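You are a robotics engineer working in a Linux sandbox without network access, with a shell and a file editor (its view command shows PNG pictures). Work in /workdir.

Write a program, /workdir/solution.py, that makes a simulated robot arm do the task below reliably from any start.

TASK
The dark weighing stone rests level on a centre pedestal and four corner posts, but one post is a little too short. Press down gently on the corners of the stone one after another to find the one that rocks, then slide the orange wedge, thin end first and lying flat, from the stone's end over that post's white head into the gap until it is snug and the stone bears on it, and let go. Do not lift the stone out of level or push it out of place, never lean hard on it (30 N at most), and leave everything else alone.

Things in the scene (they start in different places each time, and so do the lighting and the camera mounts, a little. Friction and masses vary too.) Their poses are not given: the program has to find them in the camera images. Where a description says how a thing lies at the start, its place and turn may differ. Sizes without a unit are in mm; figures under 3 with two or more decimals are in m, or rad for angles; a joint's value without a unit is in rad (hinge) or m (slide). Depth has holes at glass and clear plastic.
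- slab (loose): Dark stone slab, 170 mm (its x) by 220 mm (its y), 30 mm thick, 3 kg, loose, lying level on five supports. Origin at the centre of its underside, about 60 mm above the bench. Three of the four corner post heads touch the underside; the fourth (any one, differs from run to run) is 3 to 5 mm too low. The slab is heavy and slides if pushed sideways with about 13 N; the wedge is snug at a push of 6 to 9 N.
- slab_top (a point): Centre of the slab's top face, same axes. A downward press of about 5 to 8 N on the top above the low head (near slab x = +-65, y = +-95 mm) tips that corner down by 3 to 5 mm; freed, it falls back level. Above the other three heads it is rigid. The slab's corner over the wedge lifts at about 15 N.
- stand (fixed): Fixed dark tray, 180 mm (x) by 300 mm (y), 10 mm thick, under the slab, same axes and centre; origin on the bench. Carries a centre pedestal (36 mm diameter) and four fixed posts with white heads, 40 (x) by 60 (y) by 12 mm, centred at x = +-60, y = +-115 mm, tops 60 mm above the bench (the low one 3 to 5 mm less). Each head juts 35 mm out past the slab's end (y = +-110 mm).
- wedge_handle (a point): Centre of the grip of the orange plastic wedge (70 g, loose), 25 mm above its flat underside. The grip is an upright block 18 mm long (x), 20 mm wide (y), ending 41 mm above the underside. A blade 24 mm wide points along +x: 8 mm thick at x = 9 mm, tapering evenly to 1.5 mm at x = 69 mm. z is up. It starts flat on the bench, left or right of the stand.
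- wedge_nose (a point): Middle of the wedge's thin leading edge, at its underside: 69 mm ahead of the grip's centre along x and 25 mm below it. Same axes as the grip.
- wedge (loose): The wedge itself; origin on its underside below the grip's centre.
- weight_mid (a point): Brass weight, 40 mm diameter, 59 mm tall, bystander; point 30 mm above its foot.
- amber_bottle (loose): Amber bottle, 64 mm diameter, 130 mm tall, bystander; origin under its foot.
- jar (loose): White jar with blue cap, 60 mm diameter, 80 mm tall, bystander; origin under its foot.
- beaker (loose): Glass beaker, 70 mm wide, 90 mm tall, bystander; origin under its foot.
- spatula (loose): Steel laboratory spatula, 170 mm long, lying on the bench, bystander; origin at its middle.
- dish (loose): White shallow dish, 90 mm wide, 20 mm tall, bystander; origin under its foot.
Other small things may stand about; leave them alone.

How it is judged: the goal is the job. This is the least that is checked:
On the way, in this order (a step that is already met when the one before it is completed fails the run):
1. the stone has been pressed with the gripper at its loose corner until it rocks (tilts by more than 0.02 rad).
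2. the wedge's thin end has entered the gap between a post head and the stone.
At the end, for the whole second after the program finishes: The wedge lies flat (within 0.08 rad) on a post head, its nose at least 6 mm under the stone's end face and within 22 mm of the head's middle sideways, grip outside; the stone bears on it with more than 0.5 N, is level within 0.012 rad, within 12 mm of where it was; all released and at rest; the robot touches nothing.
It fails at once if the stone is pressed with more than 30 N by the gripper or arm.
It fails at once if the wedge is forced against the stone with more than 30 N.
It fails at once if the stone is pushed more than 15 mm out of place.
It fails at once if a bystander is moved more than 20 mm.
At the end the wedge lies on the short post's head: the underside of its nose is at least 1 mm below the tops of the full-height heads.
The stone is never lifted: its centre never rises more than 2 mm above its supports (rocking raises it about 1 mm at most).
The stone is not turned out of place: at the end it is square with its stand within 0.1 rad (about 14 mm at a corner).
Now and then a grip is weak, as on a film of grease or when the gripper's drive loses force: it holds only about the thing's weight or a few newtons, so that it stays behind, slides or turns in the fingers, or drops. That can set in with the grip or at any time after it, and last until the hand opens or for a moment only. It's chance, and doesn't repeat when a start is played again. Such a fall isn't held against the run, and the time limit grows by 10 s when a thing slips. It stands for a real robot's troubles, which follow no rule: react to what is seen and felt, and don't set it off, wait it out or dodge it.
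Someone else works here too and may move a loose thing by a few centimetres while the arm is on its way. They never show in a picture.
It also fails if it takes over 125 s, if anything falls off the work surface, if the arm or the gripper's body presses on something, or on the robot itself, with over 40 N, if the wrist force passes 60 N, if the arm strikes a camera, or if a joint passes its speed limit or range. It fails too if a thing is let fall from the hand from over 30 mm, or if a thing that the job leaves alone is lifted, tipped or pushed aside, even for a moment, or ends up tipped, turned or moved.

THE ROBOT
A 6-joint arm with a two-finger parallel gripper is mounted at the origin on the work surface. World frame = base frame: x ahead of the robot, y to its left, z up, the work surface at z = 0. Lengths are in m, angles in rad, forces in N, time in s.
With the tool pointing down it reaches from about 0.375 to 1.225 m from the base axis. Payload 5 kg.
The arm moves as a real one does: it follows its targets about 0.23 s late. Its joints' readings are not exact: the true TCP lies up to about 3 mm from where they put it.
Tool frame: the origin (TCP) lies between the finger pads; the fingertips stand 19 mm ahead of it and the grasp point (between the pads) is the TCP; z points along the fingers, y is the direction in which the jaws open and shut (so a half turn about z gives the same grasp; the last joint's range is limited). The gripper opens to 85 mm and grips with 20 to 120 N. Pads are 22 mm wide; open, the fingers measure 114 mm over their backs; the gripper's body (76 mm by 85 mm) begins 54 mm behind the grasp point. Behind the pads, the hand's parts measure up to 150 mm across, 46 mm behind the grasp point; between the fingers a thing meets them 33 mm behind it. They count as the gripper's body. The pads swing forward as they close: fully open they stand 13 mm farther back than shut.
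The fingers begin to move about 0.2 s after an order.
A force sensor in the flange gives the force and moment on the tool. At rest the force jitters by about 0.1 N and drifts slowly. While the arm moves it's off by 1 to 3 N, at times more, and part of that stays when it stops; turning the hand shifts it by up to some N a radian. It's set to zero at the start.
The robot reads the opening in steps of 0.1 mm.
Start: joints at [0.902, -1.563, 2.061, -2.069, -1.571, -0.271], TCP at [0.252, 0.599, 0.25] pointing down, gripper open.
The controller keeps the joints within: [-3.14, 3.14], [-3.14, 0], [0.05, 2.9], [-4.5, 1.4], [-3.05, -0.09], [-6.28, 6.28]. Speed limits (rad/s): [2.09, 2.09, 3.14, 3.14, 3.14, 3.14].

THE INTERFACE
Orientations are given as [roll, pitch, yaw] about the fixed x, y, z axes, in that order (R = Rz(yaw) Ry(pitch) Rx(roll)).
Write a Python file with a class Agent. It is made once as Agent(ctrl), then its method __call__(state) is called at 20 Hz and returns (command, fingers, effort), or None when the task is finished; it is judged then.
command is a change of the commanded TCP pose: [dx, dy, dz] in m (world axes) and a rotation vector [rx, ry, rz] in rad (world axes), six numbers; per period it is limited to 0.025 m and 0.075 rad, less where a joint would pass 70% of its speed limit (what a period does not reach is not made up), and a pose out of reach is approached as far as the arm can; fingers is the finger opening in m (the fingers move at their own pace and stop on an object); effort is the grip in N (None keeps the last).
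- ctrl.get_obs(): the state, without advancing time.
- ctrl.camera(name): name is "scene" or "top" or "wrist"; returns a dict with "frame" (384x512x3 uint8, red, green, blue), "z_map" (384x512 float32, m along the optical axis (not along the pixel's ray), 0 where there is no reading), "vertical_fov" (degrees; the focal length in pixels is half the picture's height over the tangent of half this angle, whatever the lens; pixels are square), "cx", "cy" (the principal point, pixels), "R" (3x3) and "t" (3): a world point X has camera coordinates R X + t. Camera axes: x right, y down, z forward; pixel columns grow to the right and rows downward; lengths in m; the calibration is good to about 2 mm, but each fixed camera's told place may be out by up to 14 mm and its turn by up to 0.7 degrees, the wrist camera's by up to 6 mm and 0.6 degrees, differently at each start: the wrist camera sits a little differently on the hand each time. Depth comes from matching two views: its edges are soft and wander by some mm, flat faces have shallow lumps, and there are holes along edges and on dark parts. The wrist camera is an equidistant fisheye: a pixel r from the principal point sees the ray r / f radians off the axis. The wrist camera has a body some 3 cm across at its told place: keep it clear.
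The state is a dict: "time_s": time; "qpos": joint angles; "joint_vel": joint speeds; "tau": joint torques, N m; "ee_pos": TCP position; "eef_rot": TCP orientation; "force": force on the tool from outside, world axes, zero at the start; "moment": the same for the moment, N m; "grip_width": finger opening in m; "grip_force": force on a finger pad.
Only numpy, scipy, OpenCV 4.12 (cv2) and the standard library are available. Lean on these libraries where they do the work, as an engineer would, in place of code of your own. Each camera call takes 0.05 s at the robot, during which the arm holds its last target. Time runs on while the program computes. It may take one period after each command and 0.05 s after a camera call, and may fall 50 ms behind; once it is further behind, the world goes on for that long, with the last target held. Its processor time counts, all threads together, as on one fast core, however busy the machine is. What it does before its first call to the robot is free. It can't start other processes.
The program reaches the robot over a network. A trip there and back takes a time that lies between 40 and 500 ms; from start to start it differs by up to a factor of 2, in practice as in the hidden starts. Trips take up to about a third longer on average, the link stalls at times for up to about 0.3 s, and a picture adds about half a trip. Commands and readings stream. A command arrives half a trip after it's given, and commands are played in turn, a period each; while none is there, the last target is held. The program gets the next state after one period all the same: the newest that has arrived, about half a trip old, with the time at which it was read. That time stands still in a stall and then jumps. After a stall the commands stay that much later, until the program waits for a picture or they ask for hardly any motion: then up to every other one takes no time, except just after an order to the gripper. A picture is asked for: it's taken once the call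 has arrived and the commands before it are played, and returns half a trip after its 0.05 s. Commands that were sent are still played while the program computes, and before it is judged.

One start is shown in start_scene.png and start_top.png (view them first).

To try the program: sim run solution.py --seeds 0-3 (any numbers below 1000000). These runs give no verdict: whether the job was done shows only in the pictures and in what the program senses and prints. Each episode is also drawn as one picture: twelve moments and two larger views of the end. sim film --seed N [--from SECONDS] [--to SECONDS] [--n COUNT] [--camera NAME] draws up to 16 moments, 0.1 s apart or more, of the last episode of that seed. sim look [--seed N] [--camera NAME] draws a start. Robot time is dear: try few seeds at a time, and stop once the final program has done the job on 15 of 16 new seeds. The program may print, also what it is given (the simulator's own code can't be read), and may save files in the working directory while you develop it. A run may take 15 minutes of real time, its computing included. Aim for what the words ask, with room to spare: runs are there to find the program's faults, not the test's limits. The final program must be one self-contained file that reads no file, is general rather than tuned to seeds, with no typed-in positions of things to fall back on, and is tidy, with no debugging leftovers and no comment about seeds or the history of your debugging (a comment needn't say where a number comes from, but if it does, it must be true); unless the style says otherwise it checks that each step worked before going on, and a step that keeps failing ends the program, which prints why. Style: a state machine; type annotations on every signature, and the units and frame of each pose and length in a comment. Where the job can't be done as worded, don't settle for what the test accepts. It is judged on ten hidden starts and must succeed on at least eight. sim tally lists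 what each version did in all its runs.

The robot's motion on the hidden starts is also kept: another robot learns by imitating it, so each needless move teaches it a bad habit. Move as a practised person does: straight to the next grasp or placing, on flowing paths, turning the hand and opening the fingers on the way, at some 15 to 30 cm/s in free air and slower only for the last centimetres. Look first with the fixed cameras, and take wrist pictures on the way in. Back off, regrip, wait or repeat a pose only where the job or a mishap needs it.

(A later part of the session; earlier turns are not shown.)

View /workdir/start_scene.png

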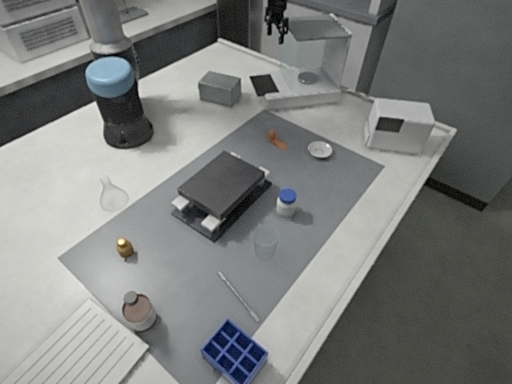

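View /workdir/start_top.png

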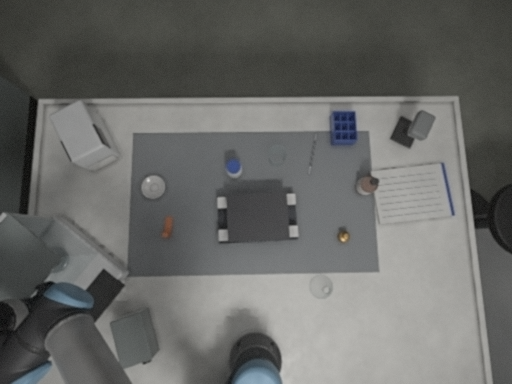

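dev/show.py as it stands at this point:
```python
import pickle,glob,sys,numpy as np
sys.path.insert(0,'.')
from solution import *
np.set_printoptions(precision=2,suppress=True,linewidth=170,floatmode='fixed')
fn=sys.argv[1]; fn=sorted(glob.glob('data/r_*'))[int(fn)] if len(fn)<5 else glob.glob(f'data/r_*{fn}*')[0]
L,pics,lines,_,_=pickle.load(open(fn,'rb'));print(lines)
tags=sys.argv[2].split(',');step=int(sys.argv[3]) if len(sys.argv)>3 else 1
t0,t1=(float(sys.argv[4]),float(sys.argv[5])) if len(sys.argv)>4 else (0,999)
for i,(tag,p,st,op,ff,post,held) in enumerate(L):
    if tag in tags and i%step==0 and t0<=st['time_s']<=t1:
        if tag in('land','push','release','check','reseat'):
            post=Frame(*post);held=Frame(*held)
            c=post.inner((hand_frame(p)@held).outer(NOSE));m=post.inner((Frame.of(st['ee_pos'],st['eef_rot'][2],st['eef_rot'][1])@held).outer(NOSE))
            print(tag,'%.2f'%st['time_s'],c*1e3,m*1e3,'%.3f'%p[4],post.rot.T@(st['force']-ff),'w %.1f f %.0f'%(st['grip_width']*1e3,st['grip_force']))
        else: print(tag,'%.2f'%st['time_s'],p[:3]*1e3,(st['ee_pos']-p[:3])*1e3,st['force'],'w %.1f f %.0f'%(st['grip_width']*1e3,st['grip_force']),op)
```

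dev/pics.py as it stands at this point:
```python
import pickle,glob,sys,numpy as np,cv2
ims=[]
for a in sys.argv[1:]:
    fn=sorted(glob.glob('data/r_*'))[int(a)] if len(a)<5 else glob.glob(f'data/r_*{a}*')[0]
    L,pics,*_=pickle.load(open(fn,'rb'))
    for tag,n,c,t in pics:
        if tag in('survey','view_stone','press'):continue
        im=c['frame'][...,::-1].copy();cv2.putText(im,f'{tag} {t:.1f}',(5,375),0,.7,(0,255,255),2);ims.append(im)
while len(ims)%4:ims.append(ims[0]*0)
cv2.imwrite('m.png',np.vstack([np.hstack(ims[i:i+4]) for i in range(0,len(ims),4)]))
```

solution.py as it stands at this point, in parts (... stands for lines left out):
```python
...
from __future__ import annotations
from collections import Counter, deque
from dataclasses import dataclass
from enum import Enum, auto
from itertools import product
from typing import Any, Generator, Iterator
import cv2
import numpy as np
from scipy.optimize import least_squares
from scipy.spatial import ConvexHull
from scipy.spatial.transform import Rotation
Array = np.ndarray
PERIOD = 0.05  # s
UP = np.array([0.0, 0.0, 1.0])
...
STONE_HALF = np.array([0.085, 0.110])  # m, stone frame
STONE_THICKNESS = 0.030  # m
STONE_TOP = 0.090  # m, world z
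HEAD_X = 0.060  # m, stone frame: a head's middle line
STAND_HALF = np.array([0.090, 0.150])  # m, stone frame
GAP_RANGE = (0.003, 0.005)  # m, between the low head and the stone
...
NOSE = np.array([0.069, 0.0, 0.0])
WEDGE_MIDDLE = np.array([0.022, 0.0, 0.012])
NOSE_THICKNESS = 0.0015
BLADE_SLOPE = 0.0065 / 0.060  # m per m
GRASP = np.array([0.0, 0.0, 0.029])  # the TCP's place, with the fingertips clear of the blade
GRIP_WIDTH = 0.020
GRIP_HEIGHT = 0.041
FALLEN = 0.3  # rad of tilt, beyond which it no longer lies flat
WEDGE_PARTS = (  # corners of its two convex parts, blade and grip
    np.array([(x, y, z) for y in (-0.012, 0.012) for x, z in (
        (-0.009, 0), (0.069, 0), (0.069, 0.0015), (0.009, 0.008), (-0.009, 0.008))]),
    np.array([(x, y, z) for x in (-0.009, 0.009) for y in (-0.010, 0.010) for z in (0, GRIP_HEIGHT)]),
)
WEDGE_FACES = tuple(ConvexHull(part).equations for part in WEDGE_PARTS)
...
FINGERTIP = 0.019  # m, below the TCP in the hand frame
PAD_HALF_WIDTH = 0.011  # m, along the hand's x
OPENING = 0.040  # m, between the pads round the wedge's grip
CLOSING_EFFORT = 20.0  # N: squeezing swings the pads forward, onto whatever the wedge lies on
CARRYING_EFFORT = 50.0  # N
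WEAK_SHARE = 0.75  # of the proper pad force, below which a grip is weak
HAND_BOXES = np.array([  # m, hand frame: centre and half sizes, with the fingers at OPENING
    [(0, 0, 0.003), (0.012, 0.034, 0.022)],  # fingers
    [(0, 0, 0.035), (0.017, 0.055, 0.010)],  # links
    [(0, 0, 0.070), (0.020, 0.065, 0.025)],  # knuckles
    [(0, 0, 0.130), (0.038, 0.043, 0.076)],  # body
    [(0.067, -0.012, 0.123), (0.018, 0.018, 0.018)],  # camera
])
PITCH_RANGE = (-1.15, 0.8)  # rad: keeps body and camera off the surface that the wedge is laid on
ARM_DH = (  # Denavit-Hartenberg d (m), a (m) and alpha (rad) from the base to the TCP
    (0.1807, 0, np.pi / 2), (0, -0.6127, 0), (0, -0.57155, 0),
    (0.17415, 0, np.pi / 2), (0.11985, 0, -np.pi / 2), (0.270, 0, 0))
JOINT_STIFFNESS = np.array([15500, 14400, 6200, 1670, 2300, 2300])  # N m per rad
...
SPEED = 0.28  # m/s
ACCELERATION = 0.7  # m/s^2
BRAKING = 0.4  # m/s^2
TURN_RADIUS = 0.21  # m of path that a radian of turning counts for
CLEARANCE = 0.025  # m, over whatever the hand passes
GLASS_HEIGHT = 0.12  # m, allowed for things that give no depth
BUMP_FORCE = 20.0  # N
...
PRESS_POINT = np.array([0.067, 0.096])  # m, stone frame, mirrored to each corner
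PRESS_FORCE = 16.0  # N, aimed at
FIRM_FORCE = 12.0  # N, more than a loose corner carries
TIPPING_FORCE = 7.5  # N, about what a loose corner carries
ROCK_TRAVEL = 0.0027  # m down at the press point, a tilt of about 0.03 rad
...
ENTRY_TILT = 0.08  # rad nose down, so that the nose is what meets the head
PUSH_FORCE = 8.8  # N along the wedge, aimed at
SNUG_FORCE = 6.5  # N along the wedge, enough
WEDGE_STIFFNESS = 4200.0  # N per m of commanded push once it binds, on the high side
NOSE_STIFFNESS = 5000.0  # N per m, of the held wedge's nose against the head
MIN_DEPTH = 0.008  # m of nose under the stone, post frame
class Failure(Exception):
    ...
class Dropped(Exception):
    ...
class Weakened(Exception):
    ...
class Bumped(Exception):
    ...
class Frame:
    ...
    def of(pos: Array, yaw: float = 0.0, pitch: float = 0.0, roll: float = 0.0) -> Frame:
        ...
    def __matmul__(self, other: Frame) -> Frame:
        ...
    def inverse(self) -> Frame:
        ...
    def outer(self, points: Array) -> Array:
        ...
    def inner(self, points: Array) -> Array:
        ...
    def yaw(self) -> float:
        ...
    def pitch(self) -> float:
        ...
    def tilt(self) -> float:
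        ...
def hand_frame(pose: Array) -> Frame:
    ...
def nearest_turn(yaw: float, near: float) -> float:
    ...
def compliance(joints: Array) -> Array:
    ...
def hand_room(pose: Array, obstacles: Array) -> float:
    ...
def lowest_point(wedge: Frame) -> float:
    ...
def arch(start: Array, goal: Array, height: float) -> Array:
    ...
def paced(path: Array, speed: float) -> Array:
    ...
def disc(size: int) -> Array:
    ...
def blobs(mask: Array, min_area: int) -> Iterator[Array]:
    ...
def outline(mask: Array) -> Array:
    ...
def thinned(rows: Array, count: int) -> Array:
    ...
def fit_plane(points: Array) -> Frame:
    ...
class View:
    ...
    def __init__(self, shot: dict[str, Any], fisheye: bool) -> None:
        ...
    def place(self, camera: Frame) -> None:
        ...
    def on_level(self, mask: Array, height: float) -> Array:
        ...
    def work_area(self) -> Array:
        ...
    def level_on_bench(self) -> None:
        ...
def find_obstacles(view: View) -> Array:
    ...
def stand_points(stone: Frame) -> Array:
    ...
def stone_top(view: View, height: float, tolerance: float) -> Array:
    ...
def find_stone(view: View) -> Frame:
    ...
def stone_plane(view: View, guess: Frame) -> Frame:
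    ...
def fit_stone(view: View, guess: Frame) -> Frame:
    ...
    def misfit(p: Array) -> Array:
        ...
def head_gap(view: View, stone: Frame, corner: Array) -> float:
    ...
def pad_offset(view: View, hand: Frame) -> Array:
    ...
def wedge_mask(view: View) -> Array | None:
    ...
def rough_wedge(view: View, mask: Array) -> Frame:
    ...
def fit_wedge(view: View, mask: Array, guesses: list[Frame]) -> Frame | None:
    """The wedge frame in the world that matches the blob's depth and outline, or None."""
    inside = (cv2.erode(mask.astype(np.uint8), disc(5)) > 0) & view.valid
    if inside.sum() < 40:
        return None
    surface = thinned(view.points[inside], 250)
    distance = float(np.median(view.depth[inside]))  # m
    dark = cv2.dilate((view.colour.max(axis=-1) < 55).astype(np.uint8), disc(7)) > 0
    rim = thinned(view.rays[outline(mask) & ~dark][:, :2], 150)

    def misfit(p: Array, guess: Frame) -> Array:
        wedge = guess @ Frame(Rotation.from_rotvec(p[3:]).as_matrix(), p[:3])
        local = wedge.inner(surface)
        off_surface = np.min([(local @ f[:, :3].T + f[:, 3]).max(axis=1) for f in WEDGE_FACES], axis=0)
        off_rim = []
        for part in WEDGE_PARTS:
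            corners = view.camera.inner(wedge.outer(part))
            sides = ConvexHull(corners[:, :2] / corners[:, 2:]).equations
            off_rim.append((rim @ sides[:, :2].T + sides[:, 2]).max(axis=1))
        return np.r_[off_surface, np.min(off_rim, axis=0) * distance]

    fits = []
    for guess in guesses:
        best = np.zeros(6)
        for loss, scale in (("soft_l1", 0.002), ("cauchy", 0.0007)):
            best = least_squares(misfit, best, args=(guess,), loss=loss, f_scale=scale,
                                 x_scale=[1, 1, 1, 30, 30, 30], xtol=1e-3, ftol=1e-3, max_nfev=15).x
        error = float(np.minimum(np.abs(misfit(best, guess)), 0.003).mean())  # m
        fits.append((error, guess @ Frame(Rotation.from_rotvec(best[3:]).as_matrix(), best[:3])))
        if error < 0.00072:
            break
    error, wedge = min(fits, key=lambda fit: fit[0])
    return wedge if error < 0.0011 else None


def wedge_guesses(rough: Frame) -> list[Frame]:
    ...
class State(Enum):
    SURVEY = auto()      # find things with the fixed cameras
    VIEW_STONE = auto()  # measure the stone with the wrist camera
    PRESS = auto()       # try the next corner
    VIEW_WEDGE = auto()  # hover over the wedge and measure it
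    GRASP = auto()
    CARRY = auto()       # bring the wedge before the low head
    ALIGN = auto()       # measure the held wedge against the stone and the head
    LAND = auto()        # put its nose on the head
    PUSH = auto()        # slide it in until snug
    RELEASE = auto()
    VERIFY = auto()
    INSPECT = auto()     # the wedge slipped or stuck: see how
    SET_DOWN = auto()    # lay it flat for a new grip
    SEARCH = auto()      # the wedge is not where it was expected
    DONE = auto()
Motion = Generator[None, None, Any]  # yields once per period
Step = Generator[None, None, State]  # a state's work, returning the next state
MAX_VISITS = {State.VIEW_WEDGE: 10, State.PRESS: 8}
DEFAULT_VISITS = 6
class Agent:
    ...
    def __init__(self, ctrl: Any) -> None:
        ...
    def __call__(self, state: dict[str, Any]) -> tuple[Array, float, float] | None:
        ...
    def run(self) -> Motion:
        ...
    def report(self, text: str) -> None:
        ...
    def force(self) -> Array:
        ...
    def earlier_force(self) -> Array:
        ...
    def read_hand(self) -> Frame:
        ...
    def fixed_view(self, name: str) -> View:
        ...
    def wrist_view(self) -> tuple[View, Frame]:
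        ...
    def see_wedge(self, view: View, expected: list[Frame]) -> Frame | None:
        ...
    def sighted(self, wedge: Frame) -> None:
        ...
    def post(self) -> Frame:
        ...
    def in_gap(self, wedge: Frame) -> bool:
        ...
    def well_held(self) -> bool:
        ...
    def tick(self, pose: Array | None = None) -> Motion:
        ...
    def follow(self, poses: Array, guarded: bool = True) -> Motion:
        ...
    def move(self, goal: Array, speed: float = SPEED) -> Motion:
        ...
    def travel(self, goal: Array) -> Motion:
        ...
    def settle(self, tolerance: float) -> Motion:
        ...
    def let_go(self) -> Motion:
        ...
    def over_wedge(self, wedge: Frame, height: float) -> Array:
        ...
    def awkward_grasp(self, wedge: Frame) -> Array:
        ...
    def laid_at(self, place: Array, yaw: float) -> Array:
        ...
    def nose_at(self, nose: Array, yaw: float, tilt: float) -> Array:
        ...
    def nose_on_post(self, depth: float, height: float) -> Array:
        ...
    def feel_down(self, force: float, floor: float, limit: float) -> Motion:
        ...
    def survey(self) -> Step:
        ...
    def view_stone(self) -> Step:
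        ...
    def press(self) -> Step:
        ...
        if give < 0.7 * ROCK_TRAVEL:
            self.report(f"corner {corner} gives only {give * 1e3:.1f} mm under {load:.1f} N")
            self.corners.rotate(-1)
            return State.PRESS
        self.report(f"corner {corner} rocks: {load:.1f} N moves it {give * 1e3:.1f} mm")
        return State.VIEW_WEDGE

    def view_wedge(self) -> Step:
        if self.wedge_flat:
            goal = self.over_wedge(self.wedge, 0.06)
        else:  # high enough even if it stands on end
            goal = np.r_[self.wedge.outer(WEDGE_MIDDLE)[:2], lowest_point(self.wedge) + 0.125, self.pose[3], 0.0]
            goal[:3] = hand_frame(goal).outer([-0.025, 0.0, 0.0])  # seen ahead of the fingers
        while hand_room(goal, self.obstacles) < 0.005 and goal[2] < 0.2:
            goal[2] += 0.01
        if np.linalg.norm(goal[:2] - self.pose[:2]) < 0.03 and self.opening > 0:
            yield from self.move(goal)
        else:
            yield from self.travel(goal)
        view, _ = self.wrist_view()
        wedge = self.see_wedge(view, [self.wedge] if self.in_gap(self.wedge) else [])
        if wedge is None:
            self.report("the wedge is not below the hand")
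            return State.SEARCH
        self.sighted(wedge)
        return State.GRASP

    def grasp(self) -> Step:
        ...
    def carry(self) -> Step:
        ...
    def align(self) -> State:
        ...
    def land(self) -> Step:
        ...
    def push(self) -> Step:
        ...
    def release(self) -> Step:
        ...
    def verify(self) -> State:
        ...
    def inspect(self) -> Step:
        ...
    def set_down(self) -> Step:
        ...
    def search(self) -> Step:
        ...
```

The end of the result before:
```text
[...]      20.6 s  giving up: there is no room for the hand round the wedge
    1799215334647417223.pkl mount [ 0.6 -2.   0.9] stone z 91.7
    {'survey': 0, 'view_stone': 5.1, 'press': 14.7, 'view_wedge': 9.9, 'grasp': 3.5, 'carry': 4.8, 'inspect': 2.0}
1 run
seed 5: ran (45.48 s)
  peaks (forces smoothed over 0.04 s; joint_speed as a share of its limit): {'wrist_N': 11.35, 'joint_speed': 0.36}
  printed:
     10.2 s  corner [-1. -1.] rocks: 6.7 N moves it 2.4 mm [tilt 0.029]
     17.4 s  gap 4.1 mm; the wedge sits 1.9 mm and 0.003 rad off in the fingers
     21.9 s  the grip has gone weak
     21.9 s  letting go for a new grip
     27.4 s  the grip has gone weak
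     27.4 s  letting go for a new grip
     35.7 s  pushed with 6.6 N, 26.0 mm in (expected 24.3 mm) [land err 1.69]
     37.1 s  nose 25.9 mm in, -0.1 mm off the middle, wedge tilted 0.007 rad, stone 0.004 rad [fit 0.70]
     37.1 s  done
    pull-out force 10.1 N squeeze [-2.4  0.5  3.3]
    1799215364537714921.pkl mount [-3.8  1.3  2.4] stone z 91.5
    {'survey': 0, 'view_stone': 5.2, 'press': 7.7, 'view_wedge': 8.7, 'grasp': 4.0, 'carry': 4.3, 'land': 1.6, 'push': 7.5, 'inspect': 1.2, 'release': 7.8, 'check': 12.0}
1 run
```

```bash
cd /workdir; python3 dev/show.py -1 grasp,push,inspect 2 25.5 28.2;  python3 dev/show.py -1 push 5 30 36; cat > dev/off3.py <<'E'
import pickle,glob,sys,numpy as np,time
src=open('solution.py').read().replace("    return wedge if error <","    ERR.append(fits)\n    return wedge if error <")
import types;M=types.ModuleType('m');sys.modules['m']=M;M.ERR=[];exec(src,M.__dict__);globals().update(M.__dict__)
np.set_printoptions(precision=3,suppress=True,linewidth=160)
fn=sorted(glob.glob('data/r_*'))[int(sys.argv[1])]
L,pics,lines,m,tm=pickle.load(open(fn,'rb'));m=Frame(*m);tm=Frame(*tm)
for tag,n,c,t in pics:
    if n!='wrist' or tag not in('view_wedge','search'):continue
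    v=View(c,True);v.place(v.camera@tm.inverse()@m);k=wedge_mask(v)
    if k is None:continue
    M.ERR.append([]);w=fit_wedge(v,k,wedge_guesses(rough_wedge(v,k)));print(tag,t,[round(f[0]*1e3,2) for f in M.ERR[-1]])
    if w:print('   ',w.pos,w.rot[2],'low',round(lowest_point(w),4))
E
python3 dev/off3.py -3; python3 dev/pics.py -3
```

View /workdir/m.png

```text
['corner [-1. -1.] rocks: 6.7 N moves it 2.4 mm [tilt 0.029]', 'gap 4.1 mm; the wedge sits 1.9 mm and 0.003 rad off in the fingers', 'the grip has gone weak', 'letting go for a new grip', 'the grip has gone weak', 'letting go for a new grip', 'pushed with 6.6 N, 26.0 mm in (expected 24.3 mm) [land err 1.69]', 'nose 25.9 mm in, -0.1 mm off the middle, wedge tilted 0.007 rad, stone 0.004 rad [fit 0.70]', 'done']
grasp 25.60 [ 569.97 -152.57   85.22] [-0.05  0.01  2.41] [-0.31 -0.58 -0.02] w 40.1 f 0 0.04
grasp 25.69 [ 569.97 -152.57   85.22] [-0.04  0.01  1.10] [ 0.03 -0.05  0.51] w 40.1 f 0 0.04
grasp 25.80 [ 569.97 -152.57   85.22] [-0.02  0.01  0.43] [-0.34 -0.68  0.17] w 40.1 f 0 0.04
grasp 25.90 [ 569.97 -152.57   85.22] [-0.01  0.01  0.18] [-0.56 -0.53  0.34] w 40.1 f 0 0.04
grasp 25.99 [ 569.97 -152.57   85.22] [-0.00  0.00  0.08] [-0.35 -0.51  0.56] w 40.1 f 0 0.0
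grasp 26.10 [ 569.97 -152.57   85.22] [-0.00  0.00  0.03] [-0.23 -0.50  0.52] w 40.1 f 0 0.0
grasp 26.20 [ 569.97 -152.57   85.22] [-0.00 -0.00  0.01] [-0.14 -0.35  0.42] w 40.1 f 0 0.0
grasp 26.28 [ 569.97 -152.57   85.22] [-0.00  0.00  0.00] [-0.27 -0.63  0.36] w 40.1 f 0 0.0
grasp 26.40 [ 569.97 -152.57   85.22] [ 0.00 -0.00  0.00] [-0.38 -0.55  0.55] w 40.1 f 0 0.0
grasp 26.50 [ 569.97 -152.57   85.22] [0.00 0.00 0.00] [-0.03 -0.40  0.51] w 39.4 f 0 0.0
grasp 26.57 [ 569.97 -152.57   85.22] [ 0.00 -0.00 -0.00] [-0.31 -0.39  0.54] w 29.2 f 0 0.0
push 27.25 [11.60  1.19  1.49] [11.23  1.16  1.66] 0.004 [ 0.04 -0.17 -0.26] w 20.0 f 3
push 27.34 [12.48  1.19  1.13] [11.24  1.16  1.66] 0.012 [ 0.22 -0.23 -0.14] w 20.0 f 3
inspect 28.00 [ 571.08 -151.21   85.56] [-0.11 -0.25 -0.06] [-0.37 -0.87  0.22] w 20.0 f 3 0.04
inspect 28.10 [ 571.08 -151.21   85.56] [-0.05 -0.12 -0.02] [-0.30 -0.90  0.12] w 20.0 f 3 0.04
['corner [-1. -1.] rocks: 6.7 N moves it 2.4 mm [tilt 0.029]', 'gap 4.1 mm; the wedge sits 1.9 mm and 0.003 rad off in the fingers', 'the grip has gone weak', 'letting go for a new grip', 'the grip has gone weak', 'letting go for a new grip', 'pushed with 6.6 N, 26.0 mm in (expected 24.3 mm) [land err 1.69]', 'nose 25.9 mm in, -0.1 mm off the middle, wedge tilted 0.007 rad, stone 0.004 rad [fit 0.70]', 'done']
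push 32.90 [12.81  0.61  1.21] [12.06  0.62  1.48] 0.007 [0.31 0.39 1.10] w 19.6 f 26
push 33.16 [16.19  0.61  0.01] [12.07  0.62  1.49] 0.037 [0.19 0.31 1.16] w 19.6 f 26
push 33.41 [19.94  0.61  0.02] [12.39  0.58  1.36] 0.037 [-0.80  0.46  0.50] w 19.6 f 26
push 33.66 [22.94  0.61  0.01] [14.69  0.64  0.50] 0.037 [-0.58 -0.41 -1.39] w 19.6 f 25
push 33.89 [22.94  0.61 -0.00] [18.00  0.67  0.06] 0.037 [-0.24 -0.18 -1.19] w 19.6 f 25
push 34.15 [23.34  0.61 -0.01] [21.61  0.66 -0.01] 0.037 [ 0.51 -0.21 -0.70] w 19.6 f 25
push 34.41 [24.34  0.61 -0.02] [22.79  0.68 -0.05] 0.037 [-0.08 -0.28 -1.31] w 19.6 f 25
push 34.66 [25.13  0.61 -0.04] [23.08  0.68 -0.07] 0.037 [-0.06 -0.31 -1.55] w 19.6 f 25
push 34.91 [25.86  0.61 -0.06] [23.89  0.71 -0.11] 0.037 [-0.54 -0.16 -1.75] w 19.6 f 25
push 35.15 [26.56  0.61 -0.09] [24.72  0.71 -0.12] 0.037 [-1.15  0.12 -1.92] w 19.6 f 25
push 35.41 [26.89  0.61 -0.11] [25.34  0.68 -0.13] 0.037 [-2.77 -0.00 -2.00] w 19.6 f 25
push 35.66 [26.93  0.61 -0.13] [25.90  0.64 -0.13] 0.037 [-6.12  0.51 -2.18] w 19.6 f 25
view_wedge 12.1417 [0.52]
    [0.471 0.211 0.001] [-0.    -0.004  1.   ] low 0.001
view_wedge 21.4167 [1.62, 2.03, 1.76, 2.04, 1.92, 1.62, 2.06, 2.13, 1.87, 1.95, 1.13, 2.08]
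search 22.3333 [1.55, 2.12, 1.72, 1.88, 1.89, 1.88, 2.01, 2.11, 1.76, 1.4, 0.95, 2.12]
    [ 0.559 -0.189  0.028] [0.998 0.065 0.017] low 0.0182
view_wedge 23.5333 [1.64, 2.09, 1.68, 1.85, 1.88, 1.92, 1.92, 2.2, 1.72, 1.37, 0.99, 1.49]
    [ 0.56  -0.189  0.028] [0.998 0.068 0.004] low 0.0185
view_wedge 30.3917 [1.68, 1.23, 1.72, 1.93, 1.83, 1.85, 2.07, 1.87, 1.75, 1.88, 0.64]
    [ 0.558 -0.191  0.01 ] [1.    0.012 0.01 ] low 0.001
view_wedge 40.975 [0.7]
    [ 0.669 -0.002  0.092] [-0.005 -0.032  0.999] low 0.0911
```

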